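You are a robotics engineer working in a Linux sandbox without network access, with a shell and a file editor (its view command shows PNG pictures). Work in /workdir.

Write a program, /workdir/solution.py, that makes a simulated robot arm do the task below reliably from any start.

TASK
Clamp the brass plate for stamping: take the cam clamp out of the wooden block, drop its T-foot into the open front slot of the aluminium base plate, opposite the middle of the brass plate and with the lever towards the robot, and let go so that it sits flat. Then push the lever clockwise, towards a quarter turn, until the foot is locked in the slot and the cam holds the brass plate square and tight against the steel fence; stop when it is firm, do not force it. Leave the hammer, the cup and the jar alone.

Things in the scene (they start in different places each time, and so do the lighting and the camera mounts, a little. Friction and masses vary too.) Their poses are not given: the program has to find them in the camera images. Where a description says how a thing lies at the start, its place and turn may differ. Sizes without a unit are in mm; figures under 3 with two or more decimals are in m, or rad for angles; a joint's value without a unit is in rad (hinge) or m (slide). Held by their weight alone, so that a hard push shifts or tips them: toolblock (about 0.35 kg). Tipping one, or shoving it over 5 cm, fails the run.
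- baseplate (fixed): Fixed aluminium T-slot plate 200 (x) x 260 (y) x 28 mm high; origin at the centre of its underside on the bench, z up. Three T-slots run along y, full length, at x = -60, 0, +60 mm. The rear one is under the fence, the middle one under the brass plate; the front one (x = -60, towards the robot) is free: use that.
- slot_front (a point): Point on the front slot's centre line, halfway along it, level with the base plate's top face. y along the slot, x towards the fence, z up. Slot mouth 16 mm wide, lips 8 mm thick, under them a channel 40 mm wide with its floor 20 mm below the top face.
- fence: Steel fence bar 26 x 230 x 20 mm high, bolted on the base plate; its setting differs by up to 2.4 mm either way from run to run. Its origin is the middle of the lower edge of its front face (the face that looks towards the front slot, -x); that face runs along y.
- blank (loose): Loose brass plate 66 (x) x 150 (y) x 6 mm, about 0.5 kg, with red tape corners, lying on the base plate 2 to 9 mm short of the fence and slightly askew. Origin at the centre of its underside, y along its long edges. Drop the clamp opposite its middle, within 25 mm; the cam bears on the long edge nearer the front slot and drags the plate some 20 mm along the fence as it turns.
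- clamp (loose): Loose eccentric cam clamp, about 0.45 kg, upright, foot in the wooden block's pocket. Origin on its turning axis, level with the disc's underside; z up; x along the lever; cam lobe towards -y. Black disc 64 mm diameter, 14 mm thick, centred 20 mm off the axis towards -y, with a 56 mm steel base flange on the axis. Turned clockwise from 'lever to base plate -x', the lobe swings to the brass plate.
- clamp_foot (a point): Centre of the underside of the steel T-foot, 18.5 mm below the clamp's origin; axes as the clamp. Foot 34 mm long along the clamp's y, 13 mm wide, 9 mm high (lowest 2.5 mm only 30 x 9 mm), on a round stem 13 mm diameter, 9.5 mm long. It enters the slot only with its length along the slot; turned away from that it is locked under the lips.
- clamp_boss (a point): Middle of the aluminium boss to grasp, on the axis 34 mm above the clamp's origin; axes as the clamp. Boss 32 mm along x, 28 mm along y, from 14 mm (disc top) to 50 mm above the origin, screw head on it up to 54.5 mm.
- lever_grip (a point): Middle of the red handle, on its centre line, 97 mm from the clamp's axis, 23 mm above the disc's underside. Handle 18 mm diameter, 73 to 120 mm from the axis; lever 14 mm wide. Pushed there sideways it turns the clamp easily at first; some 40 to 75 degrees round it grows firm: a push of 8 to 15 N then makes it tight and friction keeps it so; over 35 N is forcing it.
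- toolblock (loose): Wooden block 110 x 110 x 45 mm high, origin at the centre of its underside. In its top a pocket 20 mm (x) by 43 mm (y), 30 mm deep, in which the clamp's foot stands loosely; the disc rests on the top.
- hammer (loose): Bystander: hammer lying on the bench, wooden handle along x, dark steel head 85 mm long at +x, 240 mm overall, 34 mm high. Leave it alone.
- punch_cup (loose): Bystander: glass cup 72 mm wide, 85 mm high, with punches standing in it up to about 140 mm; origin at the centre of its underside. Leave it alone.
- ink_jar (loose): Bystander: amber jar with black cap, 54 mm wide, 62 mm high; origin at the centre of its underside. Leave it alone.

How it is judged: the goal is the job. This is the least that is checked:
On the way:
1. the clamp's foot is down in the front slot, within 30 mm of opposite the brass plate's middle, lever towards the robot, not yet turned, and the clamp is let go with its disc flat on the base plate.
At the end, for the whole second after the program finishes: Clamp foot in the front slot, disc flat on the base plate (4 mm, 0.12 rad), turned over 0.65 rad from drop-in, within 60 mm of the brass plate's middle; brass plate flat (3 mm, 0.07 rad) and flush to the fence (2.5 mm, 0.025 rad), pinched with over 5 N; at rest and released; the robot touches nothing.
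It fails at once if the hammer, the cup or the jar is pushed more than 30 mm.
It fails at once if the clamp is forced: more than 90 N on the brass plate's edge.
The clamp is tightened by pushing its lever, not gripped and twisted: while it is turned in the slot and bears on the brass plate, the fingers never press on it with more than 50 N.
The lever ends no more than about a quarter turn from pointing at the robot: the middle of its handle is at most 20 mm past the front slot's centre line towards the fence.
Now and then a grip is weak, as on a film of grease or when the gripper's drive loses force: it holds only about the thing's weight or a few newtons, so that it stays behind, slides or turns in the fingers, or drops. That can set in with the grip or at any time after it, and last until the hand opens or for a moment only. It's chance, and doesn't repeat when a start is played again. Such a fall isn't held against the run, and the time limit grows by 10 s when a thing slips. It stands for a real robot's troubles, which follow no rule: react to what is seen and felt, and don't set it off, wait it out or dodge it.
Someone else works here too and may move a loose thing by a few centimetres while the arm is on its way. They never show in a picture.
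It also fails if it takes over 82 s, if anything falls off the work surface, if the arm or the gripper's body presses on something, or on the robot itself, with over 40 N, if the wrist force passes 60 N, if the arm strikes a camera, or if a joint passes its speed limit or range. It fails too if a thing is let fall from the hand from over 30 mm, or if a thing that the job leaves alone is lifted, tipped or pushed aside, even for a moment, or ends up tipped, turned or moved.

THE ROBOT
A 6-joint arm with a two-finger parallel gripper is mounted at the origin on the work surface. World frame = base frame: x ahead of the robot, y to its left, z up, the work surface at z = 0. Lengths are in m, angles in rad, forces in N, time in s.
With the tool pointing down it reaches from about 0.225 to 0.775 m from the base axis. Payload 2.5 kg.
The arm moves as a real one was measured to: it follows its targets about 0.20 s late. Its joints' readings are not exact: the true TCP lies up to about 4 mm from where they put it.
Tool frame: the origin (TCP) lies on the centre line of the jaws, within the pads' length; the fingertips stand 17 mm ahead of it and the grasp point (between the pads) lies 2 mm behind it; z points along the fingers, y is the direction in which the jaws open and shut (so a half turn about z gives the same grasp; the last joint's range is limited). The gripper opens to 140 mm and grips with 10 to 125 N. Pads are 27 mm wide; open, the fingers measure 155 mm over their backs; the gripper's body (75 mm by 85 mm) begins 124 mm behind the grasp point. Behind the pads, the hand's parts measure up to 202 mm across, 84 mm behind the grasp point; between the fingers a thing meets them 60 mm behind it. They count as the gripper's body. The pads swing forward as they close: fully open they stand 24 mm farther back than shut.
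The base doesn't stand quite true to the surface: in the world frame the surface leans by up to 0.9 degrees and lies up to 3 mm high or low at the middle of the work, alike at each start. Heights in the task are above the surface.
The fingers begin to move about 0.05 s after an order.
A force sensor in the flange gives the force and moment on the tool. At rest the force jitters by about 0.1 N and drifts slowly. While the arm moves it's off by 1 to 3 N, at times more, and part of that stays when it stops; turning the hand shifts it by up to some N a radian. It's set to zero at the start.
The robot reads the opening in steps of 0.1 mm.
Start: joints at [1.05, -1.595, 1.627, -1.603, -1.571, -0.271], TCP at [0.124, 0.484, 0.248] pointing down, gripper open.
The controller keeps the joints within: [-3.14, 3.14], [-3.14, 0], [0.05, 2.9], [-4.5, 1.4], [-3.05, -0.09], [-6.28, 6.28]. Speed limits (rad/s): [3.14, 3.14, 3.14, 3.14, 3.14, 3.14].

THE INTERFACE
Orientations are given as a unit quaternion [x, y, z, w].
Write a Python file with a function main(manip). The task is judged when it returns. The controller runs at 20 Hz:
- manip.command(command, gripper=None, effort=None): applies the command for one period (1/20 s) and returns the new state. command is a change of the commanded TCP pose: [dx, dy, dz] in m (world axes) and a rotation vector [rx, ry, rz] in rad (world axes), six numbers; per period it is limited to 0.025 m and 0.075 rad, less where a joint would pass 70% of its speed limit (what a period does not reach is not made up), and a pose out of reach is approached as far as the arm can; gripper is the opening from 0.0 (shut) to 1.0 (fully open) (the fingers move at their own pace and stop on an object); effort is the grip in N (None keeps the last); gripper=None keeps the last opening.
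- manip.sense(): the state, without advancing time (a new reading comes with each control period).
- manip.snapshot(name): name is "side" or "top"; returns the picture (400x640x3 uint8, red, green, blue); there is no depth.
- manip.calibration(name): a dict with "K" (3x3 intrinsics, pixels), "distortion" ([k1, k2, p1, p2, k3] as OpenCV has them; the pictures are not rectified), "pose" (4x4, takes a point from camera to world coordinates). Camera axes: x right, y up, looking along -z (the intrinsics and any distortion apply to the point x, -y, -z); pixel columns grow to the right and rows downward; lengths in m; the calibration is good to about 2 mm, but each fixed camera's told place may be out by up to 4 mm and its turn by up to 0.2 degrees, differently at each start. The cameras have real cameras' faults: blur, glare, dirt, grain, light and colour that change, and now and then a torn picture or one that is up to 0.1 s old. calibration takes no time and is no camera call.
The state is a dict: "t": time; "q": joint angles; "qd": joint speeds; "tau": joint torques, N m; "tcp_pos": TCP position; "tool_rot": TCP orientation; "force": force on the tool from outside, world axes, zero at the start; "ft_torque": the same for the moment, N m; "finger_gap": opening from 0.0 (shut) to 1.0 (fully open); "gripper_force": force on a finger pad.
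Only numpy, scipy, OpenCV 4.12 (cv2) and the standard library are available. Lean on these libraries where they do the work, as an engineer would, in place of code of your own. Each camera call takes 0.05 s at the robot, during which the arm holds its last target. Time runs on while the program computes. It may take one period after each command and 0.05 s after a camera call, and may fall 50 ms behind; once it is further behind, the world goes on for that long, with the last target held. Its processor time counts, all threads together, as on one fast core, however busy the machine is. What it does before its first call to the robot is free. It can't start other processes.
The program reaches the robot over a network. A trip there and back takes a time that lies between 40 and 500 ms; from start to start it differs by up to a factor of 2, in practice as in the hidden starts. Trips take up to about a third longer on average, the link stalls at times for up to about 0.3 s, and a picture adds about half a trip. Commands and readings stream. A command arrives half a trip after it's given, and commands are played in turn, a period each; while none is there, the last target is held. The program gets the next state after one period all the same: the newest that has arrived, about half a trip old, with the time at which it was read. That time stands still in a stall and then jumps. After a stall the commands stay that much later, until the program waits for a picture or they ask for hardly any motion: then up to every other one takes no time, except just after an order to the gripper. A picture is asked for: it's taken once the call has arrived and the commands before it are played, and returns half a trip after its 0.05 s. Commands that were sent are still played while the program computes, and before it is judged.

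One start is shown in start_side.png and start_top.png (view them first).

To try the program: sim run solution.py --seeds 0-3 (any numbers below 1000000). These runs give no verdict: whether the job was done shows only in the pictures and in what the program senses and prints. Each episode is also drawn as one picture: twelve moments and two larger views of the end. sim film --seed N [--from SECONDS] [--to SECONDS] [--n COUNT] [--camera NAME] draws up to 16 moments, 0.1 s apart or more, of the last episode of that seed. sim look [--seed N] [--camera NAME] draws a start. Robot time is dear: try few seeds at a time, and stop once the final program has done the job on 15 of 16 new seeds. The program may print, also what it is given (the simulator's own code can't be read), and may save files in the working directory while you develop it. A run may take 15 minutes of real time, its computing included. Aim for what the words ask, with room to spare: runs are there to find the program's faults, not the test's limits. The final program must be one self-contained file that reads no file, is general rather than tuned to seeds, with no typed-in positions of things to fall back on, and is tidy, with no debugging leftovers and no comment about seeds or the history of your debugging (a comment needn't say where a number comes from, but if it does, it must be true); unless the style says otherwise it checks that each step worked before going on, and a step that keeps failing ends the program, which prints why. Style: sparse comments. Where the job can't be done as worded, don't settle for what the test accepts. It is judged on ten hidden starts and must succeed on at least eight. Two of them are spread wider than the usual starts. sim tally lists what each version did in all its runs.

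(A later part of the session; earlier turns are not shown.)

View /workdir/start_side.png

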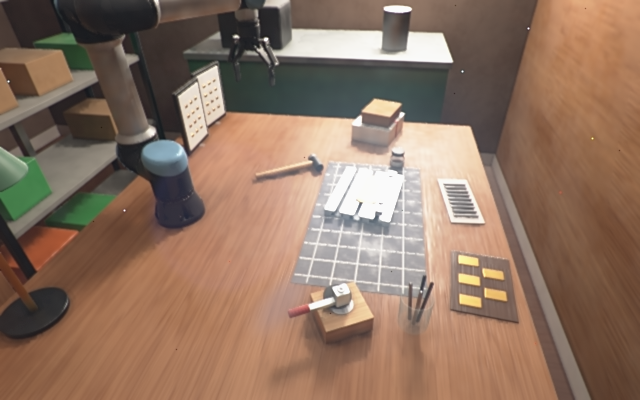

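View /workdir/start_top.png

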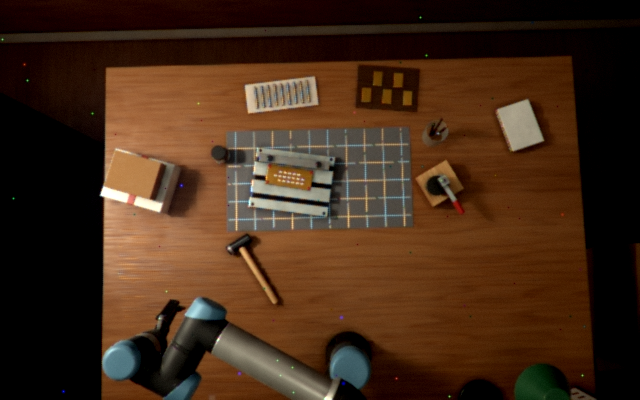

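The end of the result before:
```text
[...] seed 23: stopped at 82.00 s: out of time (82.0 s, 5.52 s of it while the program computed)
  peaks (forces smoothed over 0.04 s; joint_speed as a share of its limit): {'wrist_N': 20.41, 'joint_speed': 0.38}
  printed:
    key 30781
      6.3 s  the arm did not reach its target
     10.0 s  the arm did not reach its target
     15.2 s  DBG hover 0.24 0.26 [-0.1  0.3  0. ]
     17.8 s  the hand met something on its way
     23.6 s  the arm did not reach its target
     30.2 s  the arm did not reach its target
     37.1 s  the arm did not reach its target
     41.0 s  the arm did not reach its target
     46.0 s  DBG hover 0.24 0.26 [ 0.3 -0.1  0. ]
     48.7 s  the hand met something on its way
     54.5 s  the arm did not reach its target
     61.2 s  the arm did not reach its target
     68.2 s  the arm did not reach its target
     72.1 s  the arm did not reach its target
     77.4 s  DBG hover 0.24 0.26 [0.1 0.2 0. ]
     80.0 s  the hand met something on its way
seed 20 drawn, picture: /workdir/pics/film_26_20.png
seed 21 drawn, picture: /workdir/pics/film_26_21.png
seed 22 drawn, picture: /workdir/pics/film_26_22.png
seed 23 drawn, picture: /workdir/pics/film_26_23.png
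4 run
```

```bash
cd /workdir; python3 - <<'E'
import pickle,numpy as np
from scipy.spatial.transform import Rotation as R
np.set_printoptions(precision=1,suppress=True,linewidth=200)
for k,rs in((31707,[(0.5,5.5,4),(15.5,18.5,1)]),(29049,[(68.4,73,2)])):
  L=pickle.load(open(f'data/r_{k}.pkl','rb'))['log']
  for a,b,s in rs:
    for l in [l for l in L if a<l['t']<b][::s]: print(round(l['t'],2),l['tcp_pos']*1e3,(l['cmd']-l['tcp_pos'])*1e3,l['force'],l['ft_torque'],l['q'],round(l['finger_gap']*140,1),round(l['gripper_force']))
E
```

```text
0.79 [123.6 484.5 248.2] [0. 0. 0.] [-0.   0.2  0.1] [ 0.  0. -0.] [ 1.  -1.6  1.6 -1.6 -1.6 -0.3] 140.1 0
1.02 [123.6 484.5 248.2] [13.7 -2.7 -0.8] [ 0.1  0.1 -0.2] [ 0. -0. -0.] [ 1.  -1.6  1.6 -1.6 -1.6 -0.3] 132.2 0
1.23 [127.3 483.8 248. ] [ 49.9 -12.2  -2.8] [-1.4  1.   0.4] [0.  0.1 0. ] [ 1.  -1.6  1.6 -1.6 -1.6 -0.3] 80.2 0
1.43 [147.4 479.5 246.9] [ 91.7 -31.1  -5.3] [-0.4  0.8  0.7] [0.  0.1 0. ] [ 1.  -1.6  1.6 -1.6 -1.6 -0.3] 70.0 0
1.62 [191.8 466.9 244.4] [123.7 -61.1  -7.4] [ 0.  -0.7 -0.6] [0.1 0.1 0. ] [ 0.9 -1.6  1.6 -1.6 -1.6 -0.3] 70.0 0
1.83 [259.6 438.7 240.5] [135.6 -99.5  -8.9] [ 0.5  2.7 -0.1] [0.1 0.  0. ] [ 0.8 -1.6  1.6 -1.6 -1.6 -0.3] 70.0 0
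2.02 [333.1 393.4 235.9] [ 132.8 -144.2  -10.3] [3.3 1.2 1.2] [ 0.1 -0.   0.1] [ 0.6 -1.6  1.6 -1.6 -1.6 -0.3] 70.0 0
2.14 [376.7 356.9 232.9] [ 139.8 -214.2  -13.3] [4.7 1.2 1. ] [ 0.1 -0.1  0.1] [ 0.5 -1.5  1.6 -1.6 -1.6 -0.3] 70.0 0
2.42 [453.1 263.8 226.4] [  88.9 -232.1  -12.6] [ 6.2 -1.9 -0.1] [-0.3 -0.3  0.1] [ 0.3 -1.5  1.6 -1.7 -1.6 -0.3] 70.0 0
2.63 [482.4 208.5 223.5] [  62.4 -279.1  -14.7] [5.4 0.5 0.5] [ 0.2 -0.   0.1] [ 0.1 -1.5  1.6 -1.7 -1.6 -0.3] 70.0 0
2.83 [509.9 125.1 218.9] [  23.  -278.8  -14.3] [7.5 0.3 1. ] [ 0.  -0.1  0.1] [-0.  -1.5  1.6 -1.7 -1.6 -0.3] 70.0 0
3.04 [522.3  19.6 213.6] [  -5.6 -230.7  -11.9] [ 7.2 -3.7  1.2] [-0.1 -0.1  0.1] [-0.2 -1.5  1.7 -1.7 -1.6 -0.3] 70.0 0
3.23 [516.5 -66.6 209.4] [ -10.5 -173.4   -9.2] [ 6.9 -4.6  0.3] [-0.1 -0.1  0.2] [-0.4 -1.5  1.7 -1.7 -1.6 -0.3] 70.0 0
3.42 [ 502.3 -133.1  206. ] [   2.3 -110.6  -13. ] [ 6.7 -5.5  0.4] [-0.2 -0.1  0.2] [-0.5 -1.5  1.7 -1.7 -1.6 -0.3] 70.0 0
3.64 [ 487.5 -178.4  203.7] [ 17.  -65.3 -48.7] [ 7.8 -5.  -0.2] [-0.2 -0.   0.2] [-0.6 -1.5  1.7 -1.7 -1.6 -0.3] 70.0 0
3.83 [ 482.2 -192.5  199.7] [ 22.3 -51.2 -59.7] [ 7.1 -5.3  2.2] [-0.1 -0.1  0.2] [-0.6 -1.5  1.7 -1.7 -1.6 -0.3] 70.0 0
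4.04 [ 481.4 -195.2  172.5] [ 23.2 -48.5 -32.5] [ 8.4 -4.   0.6] [-0.  -0.1  0.2] [-0.6 -1.5  1.8 -1.8 -1.6 -0.3] 70.0 0
4.23 [ 480.9 -195.3  149.3] [ 23.7 -48.4  -9.3] [ 8.4 -5.3 -0.6] [-0.1 -0.1  0.2] [-0.6 -1.5  1.8 -1.9 -1.6 -0.3] 70.0 0
4.44 [ 480.8 -195.3  143.7] [ 23.7 -48.4  -3.7] [ 7.9 -5.1  0.5] [-0.1 -0.1  0.2] [-0.6 -1.5  1.8 -1.9 -1.6 -0.3] 70.0 0
4.63 [ 480.8 -195.3  142.9] [ 23.7 -48.4  -2.9] [ 7.7 -5.1  0.5] [-0.1 -0.   0.2] [-0.6 -1.5  1.8 -1.9 -1.6 -0.3] 70.0 0
4.83 [ 480.8 -195.3  142.8] [ 23.7 -48.4  -2.8] [ 7.7 -5.   0.7] [-0.1 -0.1  0.2] [-0.6 -1.5  1.8 -1.9 -1.6 -0.3] 70.0 0
5.02 [ 480.8 -195.3  142.8] [ 23.7 -48.4  -2.8] [ 7.6 -5.   0.6] [-0.1 -0.1  0.2] [-0.6 -1.5  1.8 -1.9 -1.6 -0.3] 70.0 0
5.23 [ 480.8 -195.3  142.8] [ 23.7 -48.4  -2.8] [ 7.7 -5.2  0.8] [-0.1 -0.1  0.2] [-0.6 -1.5  1.8 -1.9 -1.6 -0.3] 70.0 0
5.43 [ 480.8 -195.3  142.8] [ 23.7 -48.4  -2.8] [ 7.8 -5.1  0.7] [-0.1 -0.1  0.2] [-0.6 -1.5  1.8 -1.9 -1.6 -0.3] 70.0 0
15.53 [ 504.4 -243.7  140. ] [ 21.9 -40.9  -4.4] [ 7.8 -5.1  0.6] [-0.1 -0.1  0.2] [-0.7 -1.4  1.7 -1.9 -1.6 -0.4] 70.0 0
15.57 [ 504.4 -243.7  140. ] [ 21.9 -40.9  -6.7] [ 7.9 -4.8  0.7] [-0.1 -0.1  0.2] [-0.7 -1.4  1.7 -1.9 -1.6 -0.4] 70.0 0
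15.62 [ 504.4 -243.7  140. ] [ 21.9 -40.9  -9.5] [ 7.6 -4.9  0.6] [-0.1 -0.1  0.2] [-0.7 -1.4  1.7 -1.9 -1.6 -0.4] 70.0 0
15.67 [ 504.4 -243.8  139.9] [ 21.9 -40.9 -12.6] [ 7.8 -5.1  0.8] [-0.1 -0.1  0.2] [-0.7 -1.4  1.7 -1.9 -1.6 -0.4] 70.0 0
15.72 [ 504.4 -243.8  139.5] [ 21.9 -40.9 -15.9] [ 7.8 -4.8  0.8] [-0.1 -0.1  0.2] [-0.7 -1.4  1.7 -1.9 -1.6 -0.4] 70.0 0
15.78 [ 504.4 -243.8  138.6] [ 21.9 -40.9 -19. ] [ 8.3 -5.2  1. ] [-0.  -0.1  0.2] [-0.7 -1.4  1.7 -1.9 -1.6 -0.4] 70.0 0
15.8 [ 504.4 -243.8  138. ] [ 21.9 -40.9 -22.6] [ 8.  -4.9  0.9] [-0.1 -0.1  0.2] [-0.7 -1.4  1.7 -1.9 -1.6 -0.4] 70.0 0
15.88 [ 504.4 -243.8  135.4] [ 21.9 -40.9 -24.3] [ 7.7 -4.7  1. ] [-0.1 -0.   0.2] [-0.7 -1.4  1.7 -1.9 -1.6 -0.4] 70.0 0
15.92 [ 504.4 -243.8  133.5] [ 21.9 -40.9 -26.7] [ 7.8 -4.8  1.2] [-0.1 -0.   0.2] [-0.7 -1.4  1.7 -1.9 -1.6 -0.4] 70.0 0
15.97 [ 504.4 -243.8  130.3] [ 21.8 -40.8 -27.7] [ 8.1 -4.6  1. ] [-0.1 -0.1  0.2] [-0.7 -1.4  1.7 -1.9 -1.6 -0.4] 70.0 0
16.02 [ 504.5 -243.8  127.1] [ 21.8 -40.8 -28.5] [ 7.9 -4.8  0.1] [-0.1 -0.1  0.2] [-0.7 -1.4  1.7 -1.9 -1.6 -0.4] 70.0 0
16.07 [ 504.5 -243.8  124.2] [ 21.8 -40.8 -29.3] [ 7.4 -4.2 -0.1] [-0.1 -0.   0.2] [-0.7 -1.4  1.7 -1.9 -1.6 -0.4] 70.0 0
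16.12 [ 504.5 -243.8  119.7] [ 21.8 -40.8 -28.1] [ 7.7 -4.7  0. ] [-0.  -0.1  0.2] [-0.7 -1.4  1.7 -1.9 -1.6 -0.4] 70.0 0
16.18 [ 504.4 -243.8  115.7] [ 21.8 -40.8 -26.9] [ 7.4 -4.2 -0.2] [-0.  -0.1  0.2] [-0.7 -1.4  1.7 -1.9 -1.6 -0.4] 70.0 0
16.23 [ 504.5 -243.8  111.7] [ 21.8 -40.8 -25.1] [ 7.8 -4.4  0.1] [-0.1 -0.1  0.2] [-0.7 -1.4  1.8 -1.9 -1.6 -0.4] 70.0 0
16.27 [ 504.4 -243.8  107.6] [ 21.9 -40.8 -22.7] [ 7.7 -4.6  1. ] [-0.1 -0.1  0.2] [-0.7 -1.4  1.8 -2.  -1.6 -0.4] 70.0 0
16.32 [ 504.4 -243.8  104.3] [ 21.9 -40.9 -20.4] [ 7.  -5.   0.6] [-0.1 -0.1  0.2] [-0.7 -1.4  1.8 -2.  -1.6 -0.4] 70.0 0
16.36 [ 504.4 -243.8  101.3] [ 21.9 -40.9 -17.7] [ 7.5 -5.5  0.6] [-0.1 -0.1  0.2] [-0.7 -1.4  1.8 -2.  -1.6 -0.4] 70.0 0
16.43 [ 504.4 -243.8   96.6] [ 21.9 -40.9 -13. ] [ 8. -5.  1.] [-0.1 -0.   0.2] [-0.7 -1.4  1.8 -2.  -1.6 -0.4] 70.0 0
16.48 [ 504.4 -243.8   93.8] [ 21.9 -40.9 -10.3] [ 7.6 -5.4  0.7] [-0.1 -0.1  0.2] [-0.7 -1.4  1.8 -2.  -1.6 -0.4] 70.0 0
16.52 [ 504.4 -243.8   91.8] [ 21.9 -40.9  -8.2] [ 7.5 -5.5  0.7] [-0.1 -0.   0.2] [-0.7 -1.4  1.8 -2.  -1.6 -0.4] 70.0 0
16.57 [ 504.4 -243.8   89.7] [ 21.9 -40.9  -6.2] [ 8.  -5.2  0.4] [-0.1 -0.1  0.2] [-0.7 -1.4  1.8 -2.  -1.6 -0.4] 70.0 0
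16.62 [ 504.3 -243.7   88.3] [ 21.9 -40.9  -4.8] [ 8.3 -4.7  0.1] [-0.  -0.1  0.2] [-0.7 -1.4  1.8 -2.  -1.6 -0.4] 70.0 0
16.68 [ 504.3 -243.7   86.9] [ 22.  -40.9  -3.4] [ 8.  -4.6  0.1] [-0.1 -0.1  0.2] [-0.7 -1.4  1.8 -2.  -1.6 -0.4] 70.0 0
16.72 [ 504.3 -243.7   86.3] [ 22.  -40.9  -2.8] [ 8.  -4.7  0.2] [-0.  -0.1  0.2] [-0.7 -1.4  1.8 -2.  -1.6 -0.4] 70.0 0
16.77 [ 504.3 -243.7   85.7] [ 22.  -40.9  -2.2] [ 8.  -4.8  0.2] [-0.  -0.1  0.2] [-0.7 -1.4  1.8 -2.  -1.6 -0.4] 70.0 0
16.82 [ 504.3 -243.7   85.5] [ 22.  -40.9  -1.9] [ 7.8 -4.9  0.3] [-0.  -0.1  0.2] [-0.7 -1.4  1.8 -2.  -1.6 -0.4] 70.0 0
16.88 [ 504.3 -243.7   85.3] [ 21.9 -40.9  -1.7] [ 7.7 -5.2  0.3] [-0.  -0.1  0.2] [-0.7 -1.4  1.8 -2.  -1.6 -0.4] 70.0 0
16.93 [ 504.4 -243.7   85.2] [ 21.9 -40.9  -1.6] [ 7.7 -5.2  0.4] [-0.1 -0.1  0.2] [-0.7 -1.4  1.8 -2.  -1.6 -0.4] 70.0 0
16.98 [ 504.4 -243.7   85.1] [ 21.9 -40.9  -1.5] [ 7.8 -5.2  0.3] [-0.  -0.1  0.2] [-0.7 -1.4  1.8 -2.  -1.6 -0.4] 70.0 0
17.02 [ 504.4 -243.7   85.1] [ 21.9 -40.9  -1.5] [ 7.7 -5.1  0.3] [-0.1 -0.1  0.2] [-0.7 -1.4  1.8 -2.  -1.6 -0.4] 70.0 0
17.07 [ 504.4 -243.7   85. ] [ 21.9 -40.9  -1.5] [ 7.8 -5.1  0.3] [-0.1 -0.1  0.2] [-0.7 -1.4  1.8 -2.  -1.6 -0.4] 70.0 0
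17.12 [ 504.4 -243.7   85. ] [ 21.9 -40.9  -1.5] [ 7.7 -5.1  0.3] [-0.1 -0.1  0.2] [-0.7 -1.4  1.8 -2.  -1.6 -0.4] 70.0 0
17.18 [ 504.4 -243.7   85. ] [ 21.9 -40.9  -1.5] [ 8.1 -5.1  0.2] [-0.1 -0.1  0.2] [-0.7 -1.4  1.8 -2.  -1.6 -0.4] 66.0 0
17.23 [ 504.4 -243.7   85. ] [ 21.9 -40.9  -1.5] [ 7.8 -5.2  0.4] [-0.1 -0.1  0.2] [-0.7 -1.4  1.8 -2.  -1.6 -0.4] 51.9 0
17.27 [ 504.4 -243.7   85. ] [ 21.9 -40.9  -1.5] [ 7.9 -5.1  0.2] [-0.1 -0.1  0.2] [-0.7 -1.4  1.8 -2.  -1.6 -0.4] 43.5 0
17.32 [ 504.4 -243.7   85. ] [ 21.9 -40.9  -1.5] [ 7.2 -5.7  1.2] [ 0.1 -0.   0.2] [-0.7 -1.4  1.8 -2.  -1.6 -0.4] 31.0 1
17.35 [ 504.6 -243.6   85.3] [ 21.7 -41.   -1.7] [ 1.6  0.1 15. ] [2.1 1.6 0.2] [-0.7 -1.4  1.8 -2.  -1.6 -0.4] 24.7 79
17.39 [ 504.6 -243.7   85.4] [ 21.7 -40.9  -1.3] [ 7.1 -3.2  6.5] [0.6 0.2 0.2] [-0.7 -1.4  1.8 -2.  -1.6 -0.4] 24.7 79
17.48 [ 504.6 -243.7   85.4] [ 21.7 -40.9   0.1] [ 7.1 -3.1  5.8] [0.6 0.1 0.2] [-0.7 -1.4  1.8 -2.  -1.6 -0.4] 24.7 79
17.52 [ 504.6 -243.7   85.4] [ 21.7 -40.9   2.5] [ 7.1 -3.3  5.8] [0.6 0.1 0.2] [-0.7 -1.4  1.8 -2.  -1.6 -0.4] 24.7 79
17.57 [ 504.6 -243.7   85.4] [ 21.7 -41.    5.6] [ 7.2 -3.2  5.8] [0.6 0.1 0.2] [-0.7 -1.4  1.8 -2.  -1.6 -0.4] 24.7 79
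17.6 [ 504.6 -243.7   85.4] [ 21.7 -40.9   9.4] [ 7.3 -3.3  5.7] [0.6 0.1 0.2] [-0.7 -1.4  1.8 -2.  -1.6 -0.4] 24.7 79
17.67 [ 504.6 -243.7   85.4] [ 21.7 -41.   13.7] [ 8.4 -4.2  2.3] [ 0.3 -0.3  0.2] [-0.7 -1.4  1.8 -2.  -1.6 -0.4] 24.7 79
17.7 [ 504.5 -243.7   85.5] [ 21.8 -41.   18.2] [ 8.9 -4.8 -1.5] [ 0.1 -0.5  0.2] [-0.7 -1.4  1.8 -2.  -1.6 -0.4] 24.7 78
17.77 [ 504.1 -243.5   86.1] [ 22.2 -41.1  22.3] [ 7.6 -5.1 -4.7] [-0.1 -0.1  0.2] [-0.7 -1.4  1.8 -2.  -1.6 -0.4] 24.7 78
17.82 [ 504.1 -243.5   87.6] [ 22.2 -41.2  25.5] [ 7.4 -5.3 -5. ] [-0.1 -0.1  0.2] [-0.7 -1.4  1.8 -2.  -1.6 -0.4] 24.7 78
17.88 [ 504.1 -243.5   90.1] [ 22.1 -41.    8.4] [ 8.2 -5.1 -5.4] [-0.1 -0.1  0.2] [-0.7 -1.4  1.8 -2.  -1.6 -0.4] 24.7 78
17.92 [ 504.1 -243.5   92. ] [ 21.9 -40.9  -7.9] [ 8.  -5.1 -5.1] [-0.1 -0.1  0.2] [-0.7 -1.4  1.8 -2.  -1.6 -0.4] 24.7 78
17.96 [ 504.1 -243.5   94.7] [ 21.9 -40.8 -10.6] [ 8.2 -5.  -4.3] [-0.1 -0.1  0.2] [-0.7 -1.4  1.8 -2.  -1.6 -0.4] 24.7 78
18.0 [ 504.1 -243.6   97.8] [ 21.8 -40.8 -13.7] [ 8.  -4.7 -4.7] [-0.1 -0.1  0.2] [-0.7 -1.4  1.8 -2.  -1.6 -0.4] 24.7 78
18.05 [ 504.2 -243.6  101.8] [ 21.8 -40.8 -17.6] [ 7.2 -5.3 -4. ] [-0.  -0.   0.2] [-0.7 -1.4  1.8 -2.  -1.6 -0.4] 24.7 78
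18.13 [ 504.7 -244.   104.2] [ 21.3 -40.4 -20.1] [ 7.4 -5.3 -0.4] [-0.1 -0.1  0.2] [-0.7 -1.4  1.8 -2.  -1.6 -0.4] 24.7 78
18.18 [ 504.5 -243.9  100.3] [ 21.4 -40.5 -16.2] [ 7.6 -5.4 -3.3] [-0.1 -0.1  0.2] [-0.7 -1.4  1.8 -2.  -1.6 -0.4] 24.7 78
18.23 [ 504.2 -243.6   96.2] [ 21.8 -40.8 -12.1] [ 7.8 -5.  -4.2] [-0.1 -0.1  0.2] [-0.7 -1.4  1.8 -2.  -1.6 -0.4] 24.7 78
18.23 [ 504.1 -243.6   95.5] [ 21.8 -40.8 -11.4] [ 7.6 -4.6 -3.9] [-0.1 -0.1  0.2] [-0.7 -1.4  1.8 -2.  -1.6 -0.4] 24.7 78
18.33 [ 503.8 -243.3   89.3] [ 22.2 -41.1  -5.2] [ 8.  -5.  -4.6] [-0.1 -0.1  0.2] [-0.7 -1.4  1.8 -2.  -1.6 -0.4] 24.7 78
18.38 [ 503.8 -243.3   88. ] [ 22.1 -41.1  -3.9] [ 7.6 -4.7 -4.6] [-0.1 -0.1  0.2] [-0.7 -1.4  1.8 -2.  -1.6 -0.4] 24.7 78
18.38 [ 503.8 -243.3   87.8] [ 22.2 -41.1  -3.7] [ 7.4 -4.9 -4.3] [-0.1 -0.1  0.2] [-0.7 -1.4  1.8 -2.  -1.6 -0.4] 24.7 78
18.43 [ 503.8 -243.3   86.7] [ 22.2 -41.1  -2.6] [ 7.4 -5.  -3.8] [-0.1 -0.1  0.2] [-0.7 -1.4  1.8 -2.  -1.6 -0.4] 24.7 78
68.43 [416.1  64.6 112.2] [ 19.1 -26.8   2.6] [ 0.2  2.  -4. ] [ 0. -0.  0.] [-0.2 -1.7  2.1 -1.9 -1.6 -0.2] 24.6 78
68.85 [416.1  64.7 112.2] [ 19.  -26.9   0.7] [ 0.1  2.  -4. ] [ 0. -0.  0.] [-0.2 -1.7  2.1 -1.9 -1.6 -0.2] 24.6 78
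68.95 [416.1  64.7 112.2] [ 19.  -26.9  -4.1] [ 0.   1.9 -3.8] [ 0. -0.  0.] [-0.2 -1.7  2.1 -1.9 -1.6 -0.2] 24.6 78
69.03 [416.2  64.7 112.1] [ 19.  -26.9  -9.3] [ 0.1  2.1 -3.8] [ 0. -0.  0.] [-0.2 -1.7  2.1 -1.9 -1.6 -0.2] 24.6 78
69.16 [416.2  64.7 110.5] [ 19.  -26.9 -11.2] [ 0.3  2.7 -3.8] [ 0. -0.  0.] [-0.2 -1.7  2.1 -2.  -1.6 -0.2] 24.6 78
69.26 [416.2  64.7 107. ] [ 19.  -26.9  -8.2] [-0.5  2.4 -3.5] [ 0.1 -0.   0.1] [-0.2 -1.7  2.1 -2.  -1.6 -0.2] 24.6 78
69.33 [416.2  64.7 104.1] [ 19.  -26.9  -5.4] [-0.   2.9 -3.7] [ 0.1 -0.1  0.1] [-0.2 -1.7  2.1 -2.  -1.6 -0.2] 24.6 78
69.42 [416.2  64.7 100.2] [ 19.  -26.9  -1.4] [-0.1  2.  -4.4] [ 0. -0.  0.] [-0.2 -1.7  2.1 -2.  -1.6 -0.2] 24.6 78
69.56 [416.1  64.7  97.4] [ 19.1 -26.9   1.4] [-0.2  2.5 -4.3] [ 0.1 -0.   0.1] [-0.2 -1.7  2.1 -2.  -1.6 -0.2] 24.6 78
69.61 [416.1  64.7  96.9] [ 19.1 -26.9   1.8] [-0.2  2.7 -4.2] [ 0.1 -0.   0. ] [-0.2 -1.7  2.1 -2.  -1.6 -0.2] 24.6 78
69.75 [416.1  64.7  96.4] [ 19.1 -26.9   2.4] [-0.2  2.5 -4.2] [ 0.1 -0.   0.1] [-0.2 -1.7  2.1 -2.  -1.6 -0.2] 24.6 78
69.85 [416.1  64.7  96.3] [ 19.1 -26.9   2.2] [-0.2  2.7 -4.1] [ 0.  -0.   0.1] [-0.2 -1.7  2.1 -2.  -1.6 -0.2] 24.6 78
69.93 [416.1  64.7  96.2] [ 19.  -26.9   1.7] [-0.2  2.7 -4.1] [ 0.1 -0.   0.1] [-0.2 -1.7  2.1 -2.  -1.6 -0.2] 24.6 78
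70.02 [416.1  64.7  96.2] [ 19.  -26.9   1.2] [-0.5  2.7 -3.9] [ 0.1 -0.   0.1] [-0.2 -1.7  2.1 -2.  -1.6 -0.2] 24.6 78
70.15 [416.1  64.7  96.1] [ 19.  -26.9   0.9] [-0.3  2.5 -3.9] [ 0.  -0.   0.1] [-0.2 -1.7  2.1 -2.  -1.6 -0.2] 24.6 78
70.26 [416.1  64.7  95.8] [ 19.  -26.9   1. ] [-0.4  2.4 -3.8] [ 0.  -0.   0.1] [-0.2 -1.7  2.1 -2.  -1.6 -0.2] 24.6 78
70.34 [416.1  64.7  95.4] [ 19.  -26.9   1. ] [-0.3  2.3 -3.7] [ 0.  -0.   0.1] [-0.2 -1.7  2.1 -2.  -1.6 -0.2] 24.6 78
70.46 [416.1  64.7  94.9] [ 19.1 -26.9   1.1] [-0.5  2.5 -3.7] [ 0.1 -0.   0.1] [-0.2 -1.7  2.1 -2.  -1.6 -0.2] 24.6 78
70.54 [416.1  64.7  94.6] [ 19.1 -26.9   0.9] [-0.6  2.6 -3.7] [ 0.1 -0.   0.1] [-0.2 -1.7  2.1 -2.  -1.6 -0.2] 24.6 78
70.62 [416.1  64.7  94.3] [ 19.  -26.9   0.9] [-0.4  2.6 -3.5] [ 0.  -0.   0.1] [-0.2 -1.7  2.1 -2.  -1.6 -0.2] 24.6 78
70.68 [416.1  64.7  94.1] [ 19.1 -26.9   0.8] [-0.3  2.4 -3.5] [ 0.  -0.   0.1] [-0.2 -1.7  2.1 -2.  -1.6 -0.2] 24.6 78
70.85 [416.1  64.7  93.4] [ 19.  -26.9   1.5] [-0.4  2.6 -3.9] [ 0.1 -0.   0.1] [-0.2 -1.7  2.1 -2.  -1.6 -0.2] 24.6 78
70.95 [416.1  64.7  93.1] [ 19.1 -26.9   1.3] [-0.1  2.3 -3.7] [ 0.1 -0.   0.1] [-0.2 -1.7  2.1 -2.  -1.6 -0.2] 24.6 78
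71.03 [416.1  64.7  92.9] [ 19.1 -26.9   1. ] [-0.3  2.1 -3.8] [ 0.1 -0.   0.1] [-0.2 -1.7  2.1 -2.  -1.6 -0.2] 24.6 78
71.16 [416.1  64.7  92.6] [ 19.1 -26.9   1. ] [ 0.   2.5 -3.7] [ 0.  -0.   0.1] [-0.2 -1.7  2.1 -2.  -1.6 -0.2] 24.6 78
71.23 [416.1  64.7  92.4] [ 19.  -26.9   1. ] [-0.1  2.3 -3.6] [ 0.1 -0.   0. ] [-0.2 -1.7  2.1 -2.  -1.6 -0.2] 24.6 78
71.36 [416.1  64.7  91.8] [ 19.1 -26.9   1.1] [-0.1  2.1 -3.7] [ 0.  -0.   0.1] [-0.2 -1.7  2.1 -2.  -1.6 -0.2] 24.6 78
71.45 [416.1  64.7  91.5] [ 19.1 -26.9   1. ] [-0.2  2.3 -3.9] [ 0.1 -0.   0.1] [-0.2 -1.7  2.1 -2.  -1.6 -0.2] 24.6 78
71.55 [416.1  64.7  91.1] [ 19.1 -26.9   1. ] [-0.1  2.4 -3.6] [ 0.  -0.   0.1] [-0.2 -1.7  2.1 -2.  -1.6 -0.2] 24.6 78
71.65 [416.1  64.7  90.7] [ 19.1 -26.9   1. ] [ 0.2  2.6 -3.6] [ 0.1 -0.   0.1] [-0.2 -1.7  2.1 -2.  -1.6 -0.2] 24.6 78
71.72 [416.2  64.7  90.5] [ 19.  -26.9   2.5] [-1.9  2.6  2.7] [0.2 0.6 0.1] [-0.2 -1.7  2.1 -2.  -1.6 -0.2] 24.6 79
71.83 [416.4  64.7  90.4] [ 18.8 -26.9   4.6] [-4.5  3.1 10.2] [0.3 1.6 0.1] [-0.2 -1.7  2.1 -2.  -1.6 -0.2] 24.6 80
71.94 [416.5  64.7  90.3] [ 18.7 -26.9   8.1] [-7.3  3.4 18.5] [0.5 2.6 0.1] [-0.2 -1.7  2.1 -2.  -1.6 -0.2] 24.6 80
72.02 [416.4  64.7  90.4] [ 17.9 -27.    8.6] [-5.6  2.9 11.5] [0.4 2.  0.1] [-0.2 -1.7  2.1 -2.  -1.6 -0.2] 24.6 80
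72.11 [416.2  64.7  90.5] [ 11.6 -27.5   8.4] [ 0.1  2.2 -4.2] [ 0.  -0.1  0. ] [-0.2 -1.7  2.1 -2.  -1.6 -0.2] 24.6 78
72.26 [416.1  64.7  93.1] [  1.1 -28.3   5.8] [-0.3  2.6 -4. ] [ 0.1 -0.   0.1] [-0.2 -1.7  2.1 -2.  -1.6 -0.2] 24.6 78
72.35 [416.1  64.7  94.8] [  8.2 -27.7   2.7] [-0.2  2.6 -4.6] [ 0.  -0.1  0.1] [-0.2 -1.7  2.1 -2.  -1.6 -0.2] 24.6 78
72.44 [414.6  64.6  95.7] [ 22.3 -26.6   0.4] [ 1.1  2.7 -3.9] [ 0.  -0.2  0. ] [-0.2 -1.7  2.1 -2.  -1.6 -0.2] 24.6 78
72.56 [408.2  64.1  96.2] [ 28.7 -26.1  -0. ] [ 0.9  2.7 -4.2] [ 0.1 -0.2  0.1] [-0.2 -1.7  2.1 -2.  -1.6 -0.3] 24.6 78
72.61 [404.3  63.8  96.3] [ 32.6 -25.8  -0.1] [-1.   2.3 -3.8] [0.  0.3 0. ] [-0.2 -1.7  2.2 -2.  -1.6 -0.3] 24.6 78
72.75 [407.8  64.1  95.3] [ 29.1 -26.1   0.8] [-0.2  2.3 -4. ] [ 0.  -0.1  0.1] [-0.2 -1.7  2.2 -2.  -1.6 -0.3] 24.6 78
72.85 [413.5  64.5  94.4] [ 23.4 -26.5   1.8] [-0.5  2.2 -4.3] [ 0.  -0.1  0.1] [-0.2 -1.7  2.1 -2.  -1.6 -0.2] 24.6 78
72.95 [416.1  64.8  93.9] [ 20.8 -26.8   2.3] [-0.1  2.4 -4.1] [ 0.  -0.1  0.1] [-0.2 -1.7  2.1 -2.  -1.6 -0.2] 24.6 78
```

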